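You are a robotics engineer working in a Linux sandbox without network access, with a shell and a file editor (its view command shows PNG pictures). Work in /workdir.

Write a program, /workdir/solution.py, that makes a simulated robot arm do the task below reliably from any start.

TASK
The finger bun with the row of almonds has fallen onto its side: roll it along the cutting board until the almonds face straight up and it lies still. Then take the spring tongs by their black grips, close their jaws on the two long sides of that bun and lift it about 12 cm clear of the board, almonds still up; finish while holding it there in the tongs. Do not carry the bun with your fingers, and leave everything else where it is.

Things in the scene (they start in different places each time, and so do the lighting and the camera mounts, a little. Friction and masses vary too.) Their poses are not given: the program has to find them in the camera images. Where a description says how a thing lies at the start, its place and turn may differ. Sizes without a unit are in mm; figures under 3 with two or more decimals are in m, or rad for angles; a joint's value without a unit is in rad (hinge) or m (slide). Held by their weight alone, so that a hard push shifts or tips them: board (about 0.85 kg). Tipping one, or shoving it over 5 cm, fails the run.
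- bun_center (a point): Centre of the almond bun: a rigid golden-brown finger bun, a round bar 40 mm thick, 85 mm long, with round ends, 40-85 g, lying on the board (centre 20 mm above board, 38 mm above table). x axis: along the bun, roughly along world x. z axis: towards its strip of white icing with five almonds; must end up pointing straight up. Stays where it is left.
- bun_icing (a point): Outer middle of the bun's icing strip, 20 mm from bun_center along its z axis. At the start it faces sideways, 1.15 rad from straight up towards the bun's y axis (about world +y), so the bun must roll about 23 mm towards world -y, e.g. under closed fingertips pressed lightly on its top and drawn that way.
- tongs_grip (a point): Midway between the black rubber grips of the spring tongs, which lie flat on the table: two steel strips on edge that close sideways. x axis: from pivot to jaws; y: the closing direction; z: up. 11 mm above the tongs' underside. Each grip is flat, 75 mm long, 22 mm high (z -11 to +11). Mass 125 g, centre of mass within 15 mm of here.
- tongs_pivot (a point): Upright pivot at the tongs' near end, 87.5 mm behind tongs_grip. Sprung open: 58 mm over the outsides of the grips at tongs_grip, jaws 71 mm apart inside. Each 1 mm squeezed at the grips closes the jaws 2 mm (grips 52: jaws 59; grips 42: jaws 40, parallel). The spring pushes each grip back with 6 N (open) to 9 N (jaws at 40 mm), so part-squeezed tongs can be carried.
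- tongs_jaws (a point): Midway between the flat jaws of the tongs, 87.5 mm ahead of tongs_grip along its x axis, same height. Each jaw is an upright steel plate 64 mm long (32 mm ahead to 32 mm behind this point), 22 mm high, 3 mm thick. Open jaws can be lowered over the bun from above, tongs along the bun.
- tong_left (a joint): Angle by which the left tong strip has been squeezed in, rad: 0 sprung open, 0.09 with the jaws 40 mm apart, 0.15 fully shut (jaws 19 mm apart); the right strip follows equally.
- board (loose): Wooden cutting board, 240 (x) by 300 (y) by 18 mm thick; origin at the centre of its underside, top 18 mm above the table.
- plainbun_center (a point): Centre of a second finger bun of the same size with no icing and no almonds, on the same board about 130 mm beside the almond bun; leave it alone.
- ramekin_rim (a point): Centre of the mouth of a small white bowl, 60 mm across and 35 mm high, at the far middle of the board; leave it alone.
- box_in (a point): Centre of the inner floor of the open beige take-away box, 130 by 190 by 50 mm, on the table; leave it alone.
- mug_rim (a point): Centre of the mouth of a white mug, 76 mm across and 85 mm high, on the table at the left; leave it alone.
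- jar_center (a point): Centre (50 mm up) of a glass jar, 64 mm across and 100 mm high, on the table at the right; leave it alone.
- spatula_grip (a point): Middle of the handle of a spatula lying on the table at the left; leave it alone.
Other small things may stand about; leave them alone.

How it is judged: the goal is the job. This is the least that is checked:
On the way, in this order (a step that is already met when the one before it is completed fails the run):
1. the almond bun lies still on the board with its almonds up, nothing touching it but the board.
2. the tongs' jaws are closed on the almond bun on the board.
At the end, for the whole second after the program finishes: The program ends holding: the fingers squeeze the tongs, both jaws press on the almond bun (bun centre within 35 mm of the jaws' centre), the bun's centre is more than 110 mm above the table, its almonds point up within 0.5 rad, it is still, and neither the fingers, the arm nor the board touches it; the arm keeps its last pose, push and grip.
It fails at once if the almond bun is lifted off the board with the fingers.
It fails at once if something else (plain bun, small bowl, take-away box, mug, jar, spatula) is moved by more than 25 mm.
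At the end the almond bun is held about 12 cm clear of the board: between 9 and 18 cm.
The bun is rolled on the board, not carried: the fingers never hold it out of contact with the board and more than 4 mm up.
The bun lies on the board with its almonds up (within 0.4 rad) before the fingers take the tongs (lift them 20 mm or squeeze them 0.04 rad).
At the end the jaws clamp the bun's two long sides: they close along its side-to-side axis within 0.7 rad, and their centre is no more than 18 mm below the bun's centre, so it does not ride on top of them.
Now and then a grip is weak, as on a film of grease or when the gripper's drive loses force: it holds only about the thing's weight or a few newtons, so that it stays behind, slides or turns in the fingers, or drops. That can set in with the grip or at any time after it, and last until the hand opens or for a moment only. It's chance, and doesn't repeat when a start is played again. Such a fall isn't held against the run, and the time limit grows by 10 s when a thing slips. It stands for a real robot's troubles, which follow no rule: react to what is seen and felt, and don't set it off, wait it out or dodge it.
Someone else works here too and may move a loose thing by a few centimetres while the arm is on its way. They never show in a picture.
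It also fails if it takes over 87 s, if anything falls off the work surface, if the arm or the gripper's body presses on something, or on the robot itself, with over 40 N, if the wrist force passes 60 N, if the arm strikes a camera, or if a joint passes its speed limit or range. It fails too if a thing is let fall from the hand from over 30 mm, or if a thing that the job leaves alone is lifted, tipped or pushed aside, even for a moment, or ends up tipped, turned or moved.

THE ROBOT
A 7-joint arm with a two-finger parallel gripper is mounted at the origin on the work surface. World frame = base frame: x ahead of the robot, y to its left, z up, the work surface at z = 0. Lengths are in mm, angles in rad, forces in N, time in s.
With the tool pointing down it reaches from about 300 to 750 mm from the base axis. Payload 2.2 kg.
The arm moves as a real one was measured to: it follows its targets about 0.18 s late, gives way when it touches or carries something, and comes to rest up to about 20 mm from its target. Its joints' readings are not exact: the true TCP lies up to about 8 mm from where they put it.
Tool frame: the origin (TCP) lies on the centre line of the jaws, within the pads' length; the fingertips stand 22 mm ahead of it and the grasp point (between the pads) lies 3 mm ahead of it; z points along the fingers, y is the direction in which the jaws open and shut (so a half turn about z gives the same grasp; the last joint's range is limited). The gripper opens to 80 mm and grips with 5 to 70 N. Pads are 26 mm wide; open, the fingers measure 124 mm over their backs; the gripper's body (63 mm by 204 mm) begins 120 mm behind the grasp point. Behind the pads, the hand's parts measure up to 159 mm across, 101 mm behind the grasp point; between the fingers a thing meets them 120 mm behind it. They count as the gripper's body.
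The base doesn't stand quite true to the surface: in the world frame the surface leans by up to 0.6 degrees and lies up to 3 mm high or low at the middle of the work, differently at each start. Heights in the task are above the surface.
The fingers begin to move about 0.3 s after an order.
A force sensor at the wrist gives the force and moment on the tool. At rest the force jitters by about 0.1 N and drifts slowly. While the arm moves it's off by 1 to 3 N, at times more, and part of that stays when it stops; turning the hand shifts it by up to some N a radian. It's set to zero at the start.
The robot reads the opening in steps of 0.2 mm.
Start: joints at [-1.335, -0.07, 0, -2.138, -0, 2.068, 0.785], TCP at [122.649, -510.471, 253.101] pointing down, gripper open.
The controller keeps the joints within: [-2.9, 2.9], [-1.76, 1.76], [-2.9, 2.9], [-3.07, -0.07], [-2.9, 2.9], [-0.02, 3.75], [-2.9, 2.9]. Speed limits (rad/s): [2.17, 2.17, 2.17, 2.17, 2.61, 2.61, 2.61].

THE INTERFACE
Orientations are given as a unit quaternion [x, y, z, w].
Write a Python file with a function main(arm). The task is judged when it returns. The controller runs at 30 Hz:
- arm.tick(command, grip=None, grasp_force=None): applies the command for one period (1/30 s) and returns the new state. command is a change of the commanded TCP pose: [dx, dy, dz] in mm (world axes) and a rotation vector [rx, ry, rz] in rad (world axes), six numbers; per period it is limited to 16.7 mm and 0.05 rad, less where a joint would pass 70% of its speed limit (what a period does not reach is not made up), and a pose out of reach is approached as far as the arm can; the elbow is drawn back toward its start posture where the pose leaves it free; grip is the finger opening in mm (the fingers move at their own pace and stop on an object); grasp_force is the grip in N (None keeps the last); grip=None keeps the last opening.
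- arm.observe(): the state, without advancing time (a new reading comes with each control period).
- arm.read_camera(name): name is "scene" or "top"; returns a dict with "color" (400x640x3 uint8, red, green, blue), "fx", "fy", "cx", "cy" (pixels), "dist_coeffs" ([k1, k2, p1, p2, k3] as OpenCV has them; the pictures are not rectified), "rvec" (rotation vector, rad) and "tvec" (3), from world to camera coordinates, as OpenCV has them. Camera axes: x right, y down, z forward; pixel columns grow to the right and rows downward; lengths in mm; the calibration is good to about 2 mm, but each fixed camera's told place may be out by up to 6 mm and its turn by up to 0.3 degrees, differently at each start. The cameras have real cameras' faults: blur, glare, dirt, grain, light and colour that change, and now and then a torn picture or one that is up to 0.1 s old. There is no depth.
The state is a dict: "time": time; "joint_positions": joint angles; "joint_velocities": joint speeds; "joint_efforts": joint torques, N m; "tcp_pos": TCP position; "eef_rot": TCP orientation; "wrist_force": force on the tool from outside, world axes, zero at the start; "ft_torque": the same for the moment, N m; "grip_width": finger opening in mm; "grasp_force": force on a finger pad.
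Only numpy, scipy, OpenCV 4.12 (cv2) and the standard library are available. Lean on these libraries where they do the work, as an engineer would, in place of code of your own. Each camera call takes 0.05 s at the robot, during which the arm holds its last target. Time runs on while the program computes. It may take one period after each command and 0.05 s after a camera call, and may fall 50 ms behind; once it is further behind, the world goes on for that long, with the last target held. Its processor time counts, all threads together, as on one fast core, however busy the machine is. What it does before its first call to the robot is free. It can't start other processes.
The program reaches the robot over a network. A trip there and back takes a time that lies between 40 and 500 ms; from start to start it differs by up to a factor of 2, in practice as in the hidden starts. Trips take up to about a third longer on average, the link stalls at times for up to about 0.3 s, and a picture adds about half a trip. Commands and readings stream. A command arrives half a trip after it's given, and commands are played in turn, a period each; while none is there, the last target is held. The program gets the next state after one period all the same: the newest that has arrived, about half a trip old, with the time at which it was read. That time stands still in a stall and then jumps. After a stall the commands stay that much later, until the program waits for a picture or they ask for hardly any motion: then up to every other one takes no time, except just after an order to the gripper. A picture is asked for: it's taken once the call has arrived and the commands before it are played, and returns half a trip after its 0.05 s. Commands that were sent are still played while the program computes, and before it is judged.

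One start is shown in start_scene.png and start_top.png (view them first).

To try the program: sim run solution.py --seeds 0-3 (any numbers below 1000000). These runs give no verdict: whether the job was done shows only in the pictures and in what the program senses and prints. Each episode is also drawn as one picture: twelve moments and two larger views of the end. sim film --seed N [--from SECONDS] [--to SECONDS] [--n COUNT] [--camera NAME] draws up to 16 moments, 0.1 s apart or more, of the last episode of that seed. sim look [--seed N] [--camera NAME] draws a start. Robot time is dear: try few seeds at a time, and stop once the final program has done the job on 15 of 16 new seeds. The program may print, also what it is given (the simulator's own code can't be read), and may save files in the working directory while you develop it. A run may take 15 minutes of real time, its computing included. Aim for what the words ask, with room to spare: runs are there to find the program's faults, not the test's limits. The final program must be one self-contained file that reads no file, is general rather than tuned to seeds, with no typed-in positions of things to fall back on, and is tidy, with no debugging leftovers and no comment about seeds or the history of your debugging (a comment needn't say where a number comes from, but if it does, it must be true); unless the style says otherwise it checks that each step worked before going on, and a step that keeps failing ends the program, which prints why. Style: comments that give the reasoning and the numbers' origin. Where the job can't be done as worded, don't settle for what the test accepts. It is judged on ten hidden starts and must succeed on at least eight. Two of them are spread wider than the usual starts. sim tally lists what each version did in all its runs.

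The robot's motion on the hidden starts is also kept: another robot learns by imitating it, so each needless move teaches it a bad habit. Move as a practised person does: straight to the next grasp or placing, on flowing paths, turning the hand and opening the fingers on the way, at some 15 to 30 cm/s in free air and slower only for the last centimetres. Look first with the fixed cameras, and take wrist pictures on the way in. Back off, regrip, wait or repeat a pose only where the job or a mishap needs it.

View /workdir/start_scene.png

View /workdir/start_top.png

```bash
cd /workdir; ls -la; sim --help; sim run --help; sim look --help; sim film --help; nproc; python3 -c "import matplotlib; print(1)"
```

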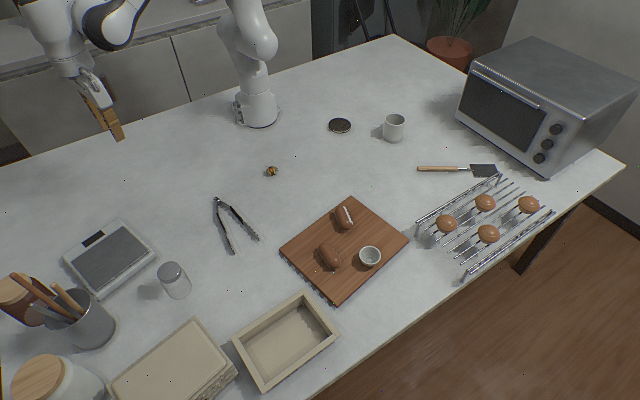

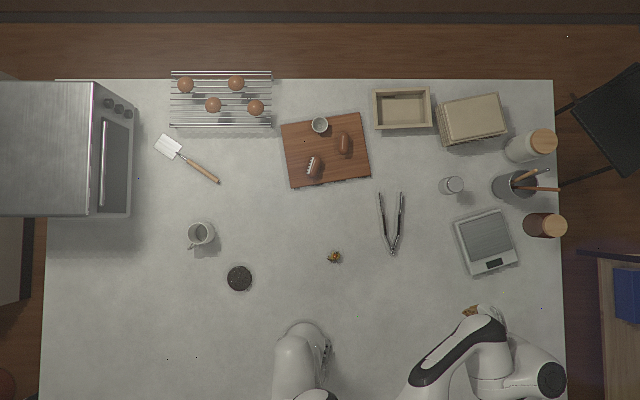

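```text
total 768
drwxr-xr-x  3 agent agent   4096 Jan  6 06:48 .
drwxr-xr-x 23 root  root    4096 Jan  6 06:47 ..
drwxr-xr-x  2 agent agent   4096 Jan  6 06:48 pics
-rw-r--r--  1 agent agent 388115 Jan  1  1970 start_scene.png
-rw-r--r--  1 agent agent 381261 Jan  1  1970 start_top.png
usage: sim [-h] {run,look,film,tally} ...

positional arguments:
  {run,look,film,tally}

options:
  -h, --help            show this help message and exit
usage: sim run [-h] [--seeds SEEDS] [--film] program

positional arguments:
  program

options:
  -h, --help     show this help message and exit
  --seeds SEEDS
  --film
usage: sim look [-h] [--seed SEED] [--camera CAMERA]

options:
  -h, --help       show this help message and exit
  --seed SEED
  --camera CAMERA
usage: sim film [-h] [--seed SEED] [--from START] [--to STOP] [--n N]
                [--camera CAMERA]

options:
  -h, --help       show this help message and exit
  --seed SEED
  --from START
  --to STOP
  --n N
  --camera CAMERA
4
Traceback (most recent call last):
  File "<string>", line 1, in <module>
    import matplotlib; print(1)
    ^^^^^^^^^^^^^^^^^
ModuleNotFoundError: No module named 'matplotlib'
```

```bash
cd /workdir; mkdir -p data dev; cat > dev/cap.py <<'E'
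import numpy as np, pickle, time, os, glob
def main(arm):
    s=arm.observe()
    out={'s':s,'scene':[], 'top':[]}
    for i in range(3):
        for n in ('top','scene'):
            out[n].append(arm.read_camera(n))
            print(n, arm.observe()['time'])
    print(s)
    for n in ('top','scene'):
        print({k:v for k,v in out[n][0].items() if k!='color'})
    k=len(glob.glob('/workdir/data/cap*.pkl'))
    pickle.dump(out,open('/workdir/data/cap%02d.pkl'%k,'wb'))
E
sim run dev/cap.py --seeds 0-1; ls data pics; sim look --seed 2; sim look --seed 2 --camera top; sim tally
```

```text
seed 0: ran (2.29 s)
  peaks (forces smoothed over 0.04 s; joint_speed as a share of its limit): {'wrist_N': 0.07, 'joint_speed': 0.0}
  printed:
    top 0.125
    scene 0.2667
    top 0.4417
    scene 0.6
    top 0.8
    scene 0.9583
    {'time': 0.0, 'joint_positions': array([-1.33502111e+00, -7.06442672e-02,  4.06131624e-05, -2.14169303e+00,
            1.05224978e-08,  2.06774568e+00,  7.85039920e-01]), 'joint_velocities': array([-3.03718337e-03, -1.33035356e-03, -2.29504607e-03,  1.64334736e-05,
            1.72181961e-03,  4.62800714e-03,  4.47504767e-04]), 'joint_efforts': array([ -0.03560705, -27.86958865,  -0.09637965,  23.12651276,
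             0.55277803,   2.53086111,   0.05064392]), 'tcp_pos': array([ 122.31906811, -509.05637473,  251.65213329]), 'eef_rot': array([ 0.78536426, -0.61903171, -0.00129799, -0.00102118]), 'wrist_force': array([0., 0., 0.]), 'ft_torque': array([-0.00438131, -0.00283399, -0.00659018]), 'grasp_force': 0.0, 'grip_width': 80.541}
    {'fx': 366.73, 'fy': 366.79, 'cx': 320.78, 'cy': 191.74, 'dist_coeffs': array([-3.283e-02,  3.659e-02, -2.300e-04,  3.000e-05, -1.260e-02]), 'rvec': array([ 2.17024037, -2.18658616,  0.08443501]), 'tvec': array([ -52.25866027,  565.50483105, 1277.86974033])}
    {'fx': 366.73, 'fy': 366.79, 'cx': 320.78, 'cy': 191.74, 'dist_coeffs': array([-3.283e-02,  3.659e-02, -2.300e-04,  3.000e-05, -1.260e-02]), 'rvec': array([ 2.19281765,  1.14468292, -0.41757475]), 'tvec': array([-280.4246588 , -308.68923196, 1469.15903431])}
seed 1: ran (2.76 s)
  peaks (forces smoothed over 0.04 s; joint_speed as a share of its limit): {'wrist_N': 0.06, 'joint_speed': 0.0}
  printed:
    top 0.175
    scene 0.4167
    top 0.6833
    scene 0.9167
    top 1.1667
    scene 1.4
    {'time': 0.0, 'joint_positions': array([-1.33499540e+00, -7.06196367e-02,  4.72156340e-06, -2.14171908e+00,
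            7.19899896e-06,  2.06781596e+00,  7.84989310e-01]), 'joint_velocities': array([-0.00246191, -0.00017299,  0.003284  ,  0.00220573,  0.00198645,
            0.00149427,  0.00102607]), 'joint_efforts': array([  0.2291563 , -27.97211063,   0.18385318,  23.10243365,
             0.56138994,   2.52333335,   0.05000711]), 'tcp_pos': array([ 122.31747263, -509.06492053,  251.63327982]), 'eef_rot': array([ 0.78537574, -0.61901716, -0.00128752, -0.00101863]), 'wrist_force': array([0., 0., 0.]), 'ft_torque': array([ 0.00650326, -0.01487915,  0.00440215]), 'grasp_force': 0.0, 'grip_width': 80.541}
    {'fx': 366.73, 'fy': 366.79, 'cx': 320.78, 'cy': 191.74, 'dist_coeffs': array([-3.283e-02,  3.659e-02, -2.300e-04,  3.000e-05, -1.260e-02]), 'rvec': array([ 2.15688012, -2.20097071,  0.08762993]), 'tvec': array([ -29.92283061,  561.74443764, 1296.91822898])}
    {'fx': 366.73, 'fy': 366.79, 'cx': 320.78, 'cy': 191.74, 'dist_coeffs': array([-3.283e-02,  3.659e-02, -2.300e-04,  3.000e-05, -1.260e-02]), 'rvec': array([ 2.17722059,  1.0961318 , -0.42845071]), 'tvec': array([-301.44870355, -291.4781481 , 1454.85636673])}
2 run
data:
cap00.pkl
cap01.pkl

pics:
picture: /workdir/pics/look_1.png
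picture: /workdir/pics/look_2.png
version 1, dev/cap.py: 2 runs, on seeds 0-1; peak wrist force 0 N, highest fall 0 mm, largest shift of a thing to be left alone 0 mm
The program as it stands hasn't run.
```

```bash
cd /workdir; sed -i '/print/d' dev/cap.py; sim run dev/cap.py --seeds 2-13 | grep seed; cat > dev/common.py <<'E'
import numpy as np, cv2, pickle, glob
def load(k): return pickle.load(open('/workdir/data/cap%02d.pkl'%k,'rb'))
def proj(c,P):
    K=np.array([[c['fx'],0,c['cx']],[0,c['fy'],c['cy']],[0,0,1]])
    return cv2.projectPoints(np.asarray(P,float).reshape(-1,3),c['rvec'],c['tvec'],K,c['dist_coeffs'])[0].reshape(-1,2)
def ortho(c,z,x0,x1,y0,y1,res,img=None):
    xs=np.arange(x1,x0,-res); ys=np.arange(y1,y0,-res)
    X,Y=np.meshgrid(xs,ys,indexing='ij')
    uv=proj(c,np.stack([X,Y,np.full_like(X,z)],-1)).reshape(*X.shape,2).astype(np.float32)
    return cv2.remap(c['color'] if img is None else img,uv[...,0],uv[...,1],cv2.INTER_CUBIC)
def save(n,im): cv2.imwrite('/workdir/pics/'+n,np.ascontiguousarray(im[...,::-1]))
E
cat > dev/v1.py <<'E'
from common import *
ims=[ortho(load(k)['top'][0],20,250,800,-450,250,1.6) for k in range(14)]
ims+= [ims[0]*0]*2
save('a.png',np.vstack([np.hstack(ims[i:i+4]) for i in range(0,16,4)]))
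for k in range(14):
  d=load(k)
  print(k,[(-cv2.Rodrigues(d[n][0]['rvec'])[0].T@d[n][0]['tvec']).round() for n in ('top','scene')])
E
cd dev; python3 v1.py
```

View /workdir/pics/a.png

```text
seed 2: stopped at 0.00 s: the program stopped with an error, or used up its computing time (0.0 s)
seed 3: stopped at 0.00 s: the program stopped with an error, or used up its computing time (0.0 s)
seed 4: stopped at 0.00 s: the program stopped with an error, or used up its computing time (0.0 s)
seed 5: stopped at 0.00 s: the program stopped with an error, or used up its computing time (0.0 s)
seed 6: stopped at 0.00 s: the program stopped with an error, or used up its computing time (0.0 s)
seed 7: stopped at 0.00 s: the program stopped with an error, or used up its computing time (0.0 s)
seed 8: stopped at 0.00 s: the program stopped with an error, or used up its computing time (0.0 s)
seed 9: stopped at 0.00 s: the program stopped with an error, or used up its computing time (0.0 s)
seed 10: stopped at 0.00 s: the program stopped with an error, or used up its computing time (0.0 s)
seed 11: stopped at 0.00 s: the program stopped with an error, or used up its computing time (0.0 s)
seed 12: stopped at 0.00 s: the program stopped with an error, or used up its computing time (0.0 s)
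seed 13: stopped at 0.00 s: the program stopped with an error, or used up its computing time (0.0 s)
Traceback (most recent call last):
  File "/workdir/dev/v1.py", line 2, in <module>
    ims=[ortho(load(k)['top'][0],20,250,800,-450,250,1.6) for k in range(14)]
               ~~~~^^^
  File "/workdir/dev/common.py", line 2, in load
    def load(k): return pickle.load(open('/workdir/data/cap%02d.pkl'%k,'rb'))
                                    ~~~~^^^^^^^^^^^^^^^^^^^^^^^^^^^^^^^^^^^^
FileNotFoundError: [Errno 2] No such file or directory: '/workdir/data/cap02.pkl'
```

```text
The path /workdir/pics/a.png does not exist. Please provide a valid path.
```

```bash
cd /workdir; cat > dev/cap.py <<'E'
import numpy as np, pickle, glob
def main(arm):
    out={'s':arm.observe(),'scene':[], 'top':[]}
    for i in range(2):
        for n in ('top','scene'):
            out[n].append(arm.read_camera(n))
    k=len(glob.glob('/workdir/data/cap*.pkl'))
    pickle.dump(out,open('/workdir/data/cap%02d.pkl'%k,'wb'))
E
sim run dev/cap.py --seeds 2-15 | grep seed; cd dev; sed -i 's/range(14)/range(16)/; /ims+=/d' v1.py; python3 v1.py
```

View /workdir/pics/a.png

```text
seed 2: ran (2.25 s)
seed 3: ran (1.99 s)
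seed 4: ran (2.03 s)
seed 5: ran (2.3 s)
seed 6: ran (1.94 s)
seed 7: ran (2.15 s)
seed 8: ran (2.02 s)
seed 9: ran (2.1 s)
seed 10: ran (2.19 s)
seed 11: ran (1.97 s)
seed 12: ran (2.13 s)
seed 13: ran (2.22 s)
seed 14: ran (1.97 s)
seed 15: ran (1.93 s)
0 [array([ 460.,  -61., 1319.]), array([1136., -461.,  911.])]
1 [array([ 453.,  -42., 1338.]), array([1145., -477.,  868.])]
2 [array([ 451.,  -35., 1342.]), array([1153., -456.,  894.])]
3 [array([ 453.,  -46., 1341.]), array([1145., -468.,  900.])]
4 [array([ 451.,  -53., 1345.]), array([1157., -439.,  898.])]
5 [array([ 452.,  -42., 1328.]), array([1142., -476.,  892.])]
6 [array([ 489.,  -59., 1334.]), array([1144., -464.,  901.])]
7 [array([ 433.,  -63., 1322.]), array([1126., -480.,  872.])]
8 [array([ 479.,  -33., 1334.]), array([1172., -456.,  869.])]
9 [array([ 462.,  -39., 1342.]), array([1149., -446.,  880.])]
10 [array([ 488.,  -58., 1350.]), array([1145., -455.,  891.])]
11 [array([ 444.,  -46., 1345.]), array([1127., -437.,  897.])]
12 [array([ 453.,  -30., 1331.]), array([1136., -446.,  914.])]
13 [array([ 484.,  -49., 1345.]), array([1165., -458.,  896.])]
14 [array([ 467.,  -38., 1335.]), array([1150., -463.,  894.])]
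15 [array([ 447.,  -49., 1340.]), array([1136., -488.,  877.])]
```

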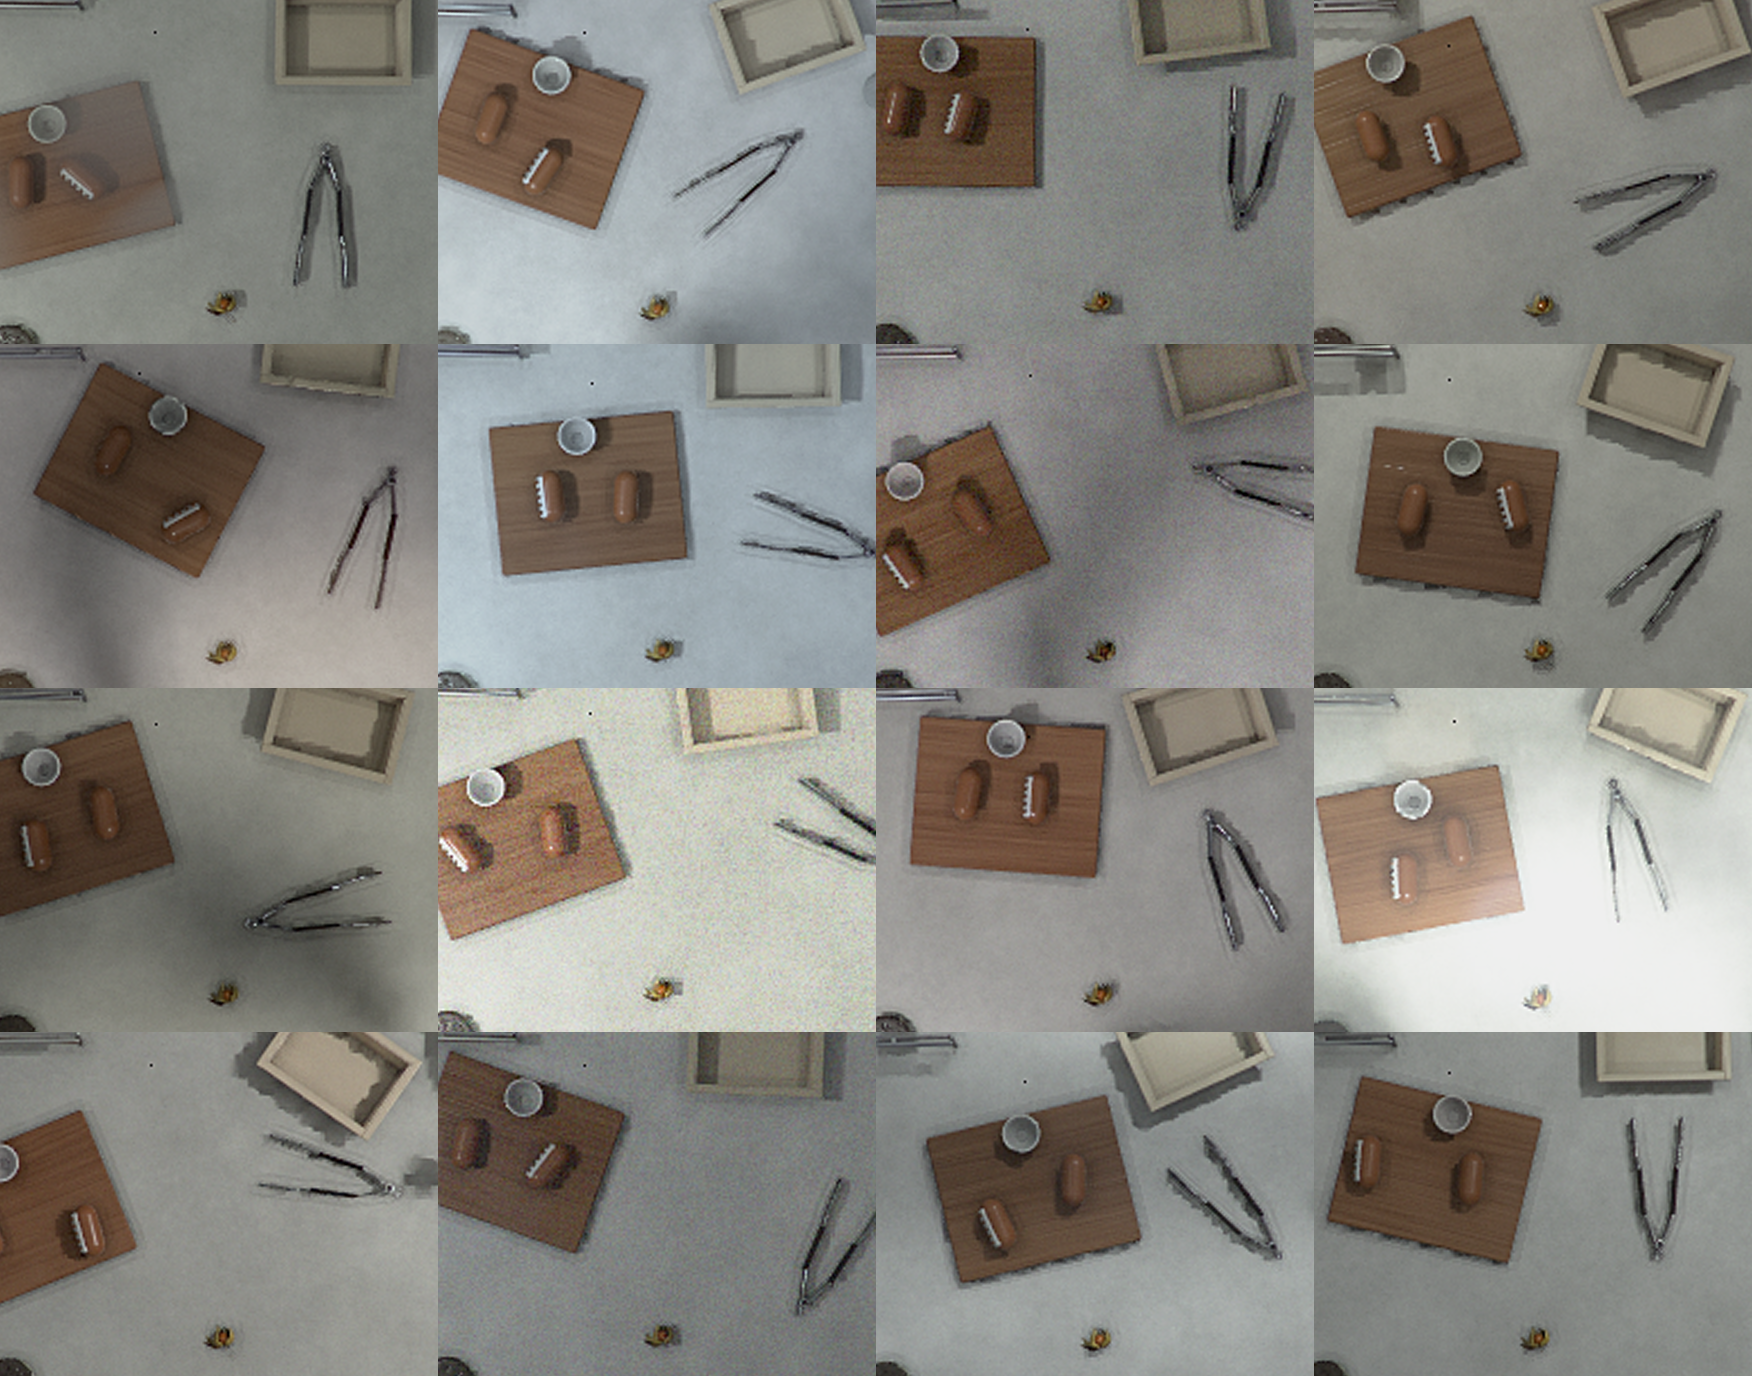

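```bash
cd /workdir/dev; cat > v2.py <<'E'
from common import *
# approx bun centres from the montage
B={0:(83,178),1:(543-438,172),4:(186,522-344),5:(550-438,497-344),9:(462-438,848-688),11:(1404-1314,877-688),13:(550-438,1166-1032),10:(1034-876,796-688)}
rows=[]
ims=[]
for k,(u,v) in B.items():
    x=800-v*1.6;y=250-u*1.6
    d=load(k)
    for n in ('top','scene'):
        c=d[n][0]; p=proj(c,[x,y,38])[0].astype(int)
        ims.append(cv2.resize(c['color'][p[1]-22:p[1]+22,p[0]-22:p[0]+22],None,fx=9,fy=9,interpolation=cv2.INTER_CUBIC))
save('a.png',np.vstack([np.hstack(ims[i:i+4]) for i in range(0,16,4)]))
ims=[ortho(load(k)['scene'][0],15,150,850,-550,400,2.2) for k in range(16)]
save('b.png',np.vstack([np.hstack(ims[i:i+4]) for i in range(0,16,4)]))
E
python3 v2.py
```

View /workdir/pics/a.png

View /workdir/pics/b.png

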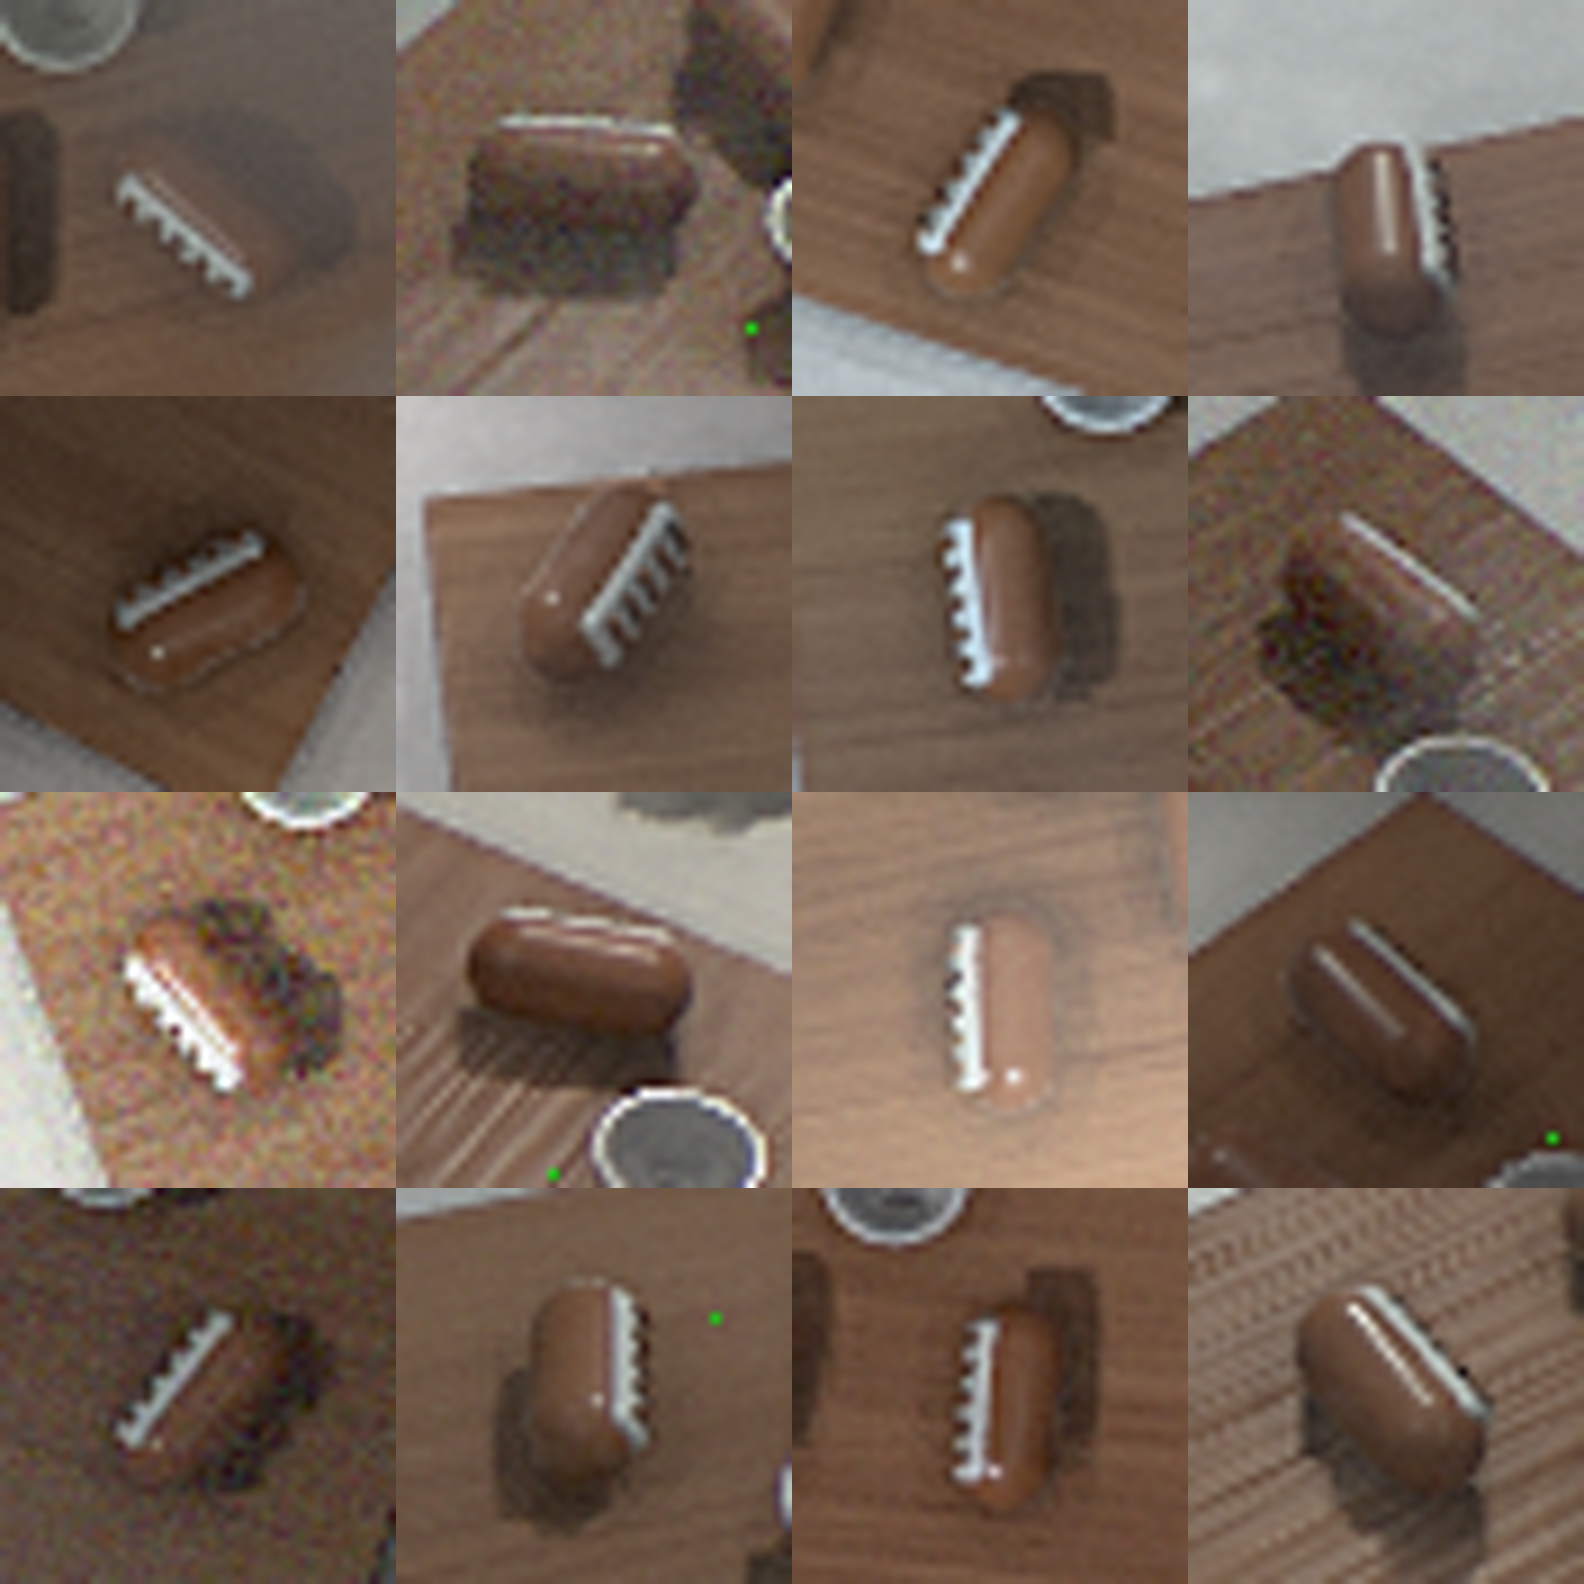

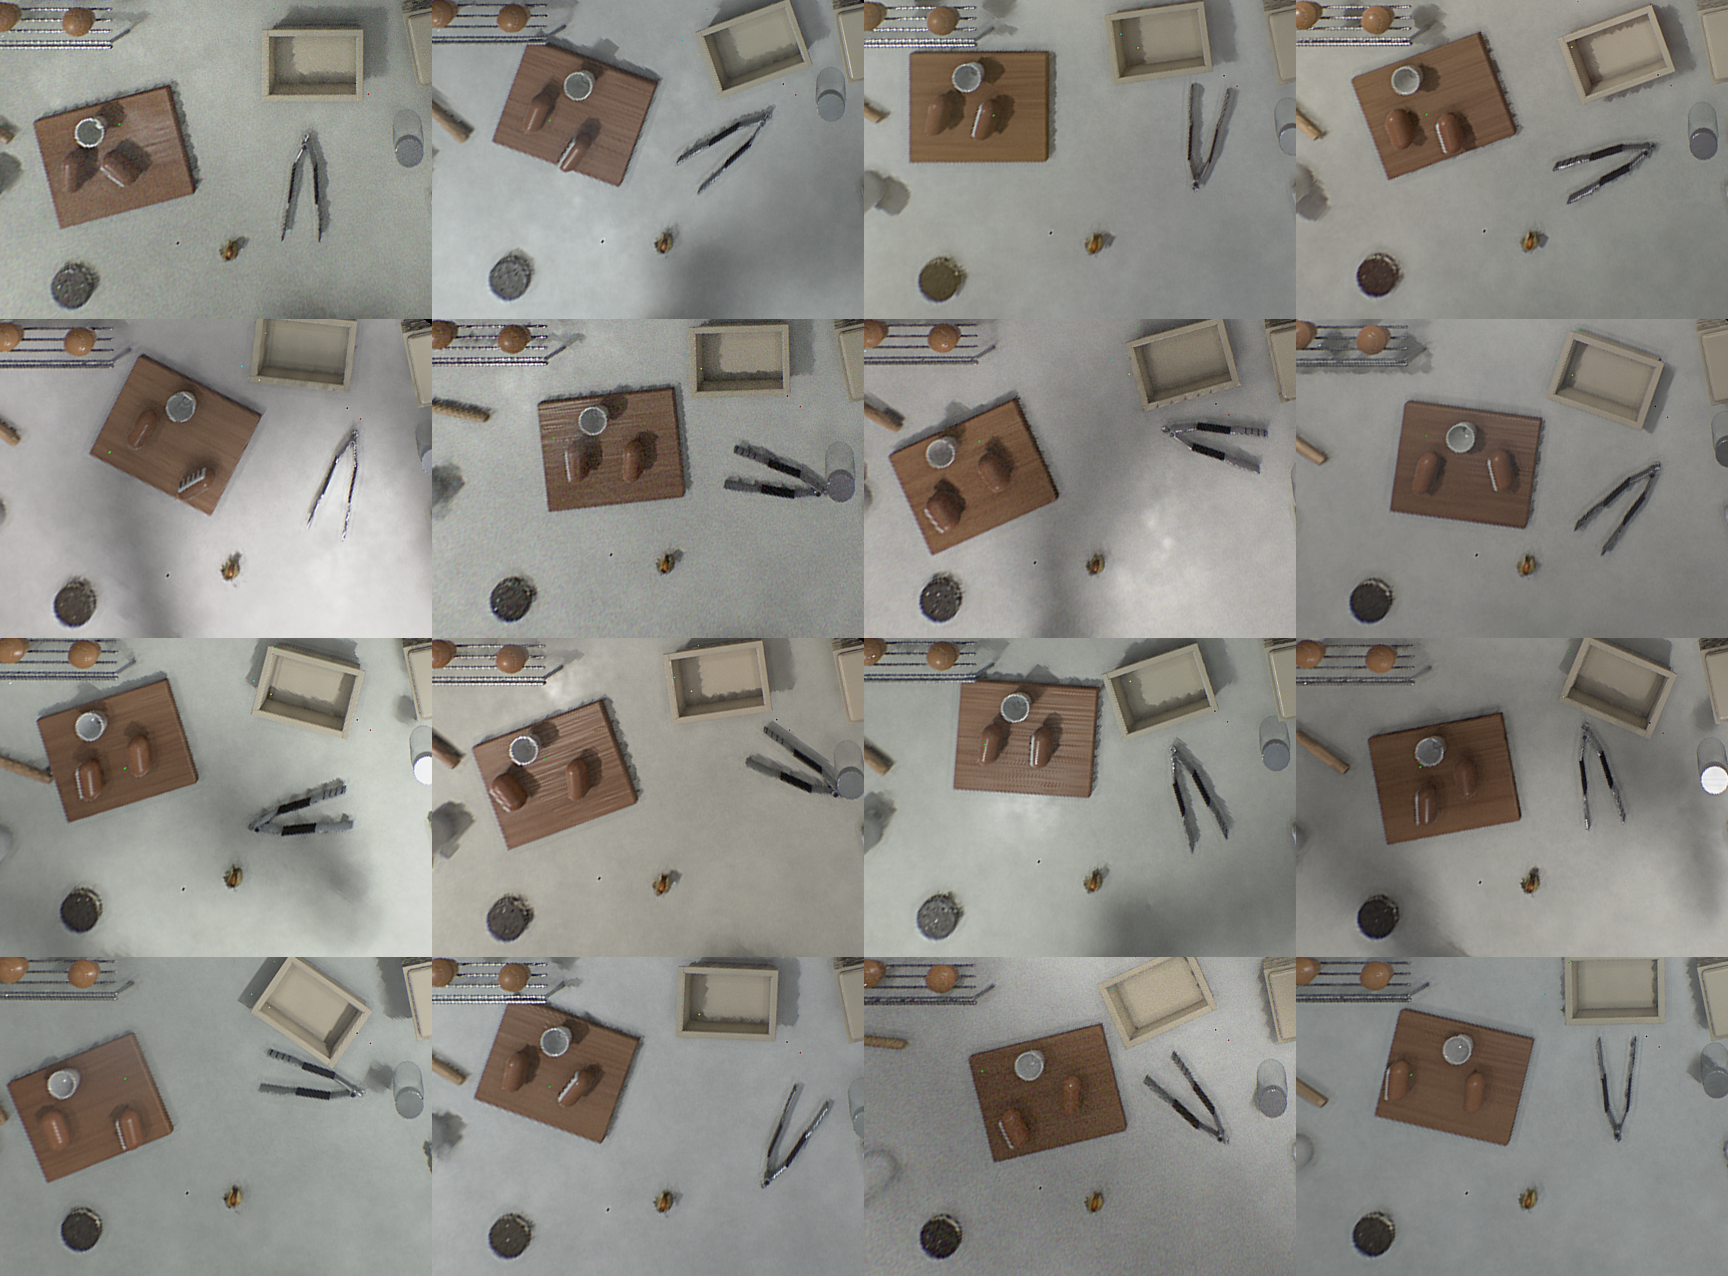

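```bash
cd /workdir/dev; cat > v3.py <<'E'
from common import *
T={0:(325,215),3:(1645-1314,205),5:(805-438,530-344),8:(318,905-688),11:(1632-1314,850-688),15:(1657-1314,1185-1032)}
ims=[]
for k,(u,v) in T.items():
    x=800-v*1.6;y=250-u*1.6
    d=load(k)
    for n in ('top','scene'):
        c=d[n][0]; p=proj(c,[x,y,11])[0].astype(int)
        ims.append(cv2.resize(c['color'][p[1]-44:p[1]+44,p[0]-44:p[0]+44],None,fx=5,fy=5,interpolation=cv2.INTER_CUBIC))
for k in range(4):
    d=load(k);c=d['scene'][0]; p=proj(c,d['s']['tcp_pos']+[0,0,30])[0].astype(int)
    ims.append(cv2.resize(c['color'][p[1]-44:p[1]+44,p[0]-44:p[0]+44],None,fx=5,fy=5,interpolation=cv2.INTER_CUBIC))
save('a.png',np.vstack([np.hstack(ims[i:i+4]) for i in range(0,16,4)]))
E
python3 v3.py; python3 -c "
import cv2;print(cv2.imread('/workdir/pics/look_1.png').shape)"; sim look --camera foo
```

View /workdir/pics/a.png

```text
(400, 640, 3)
refused: cameras: scene, top
```

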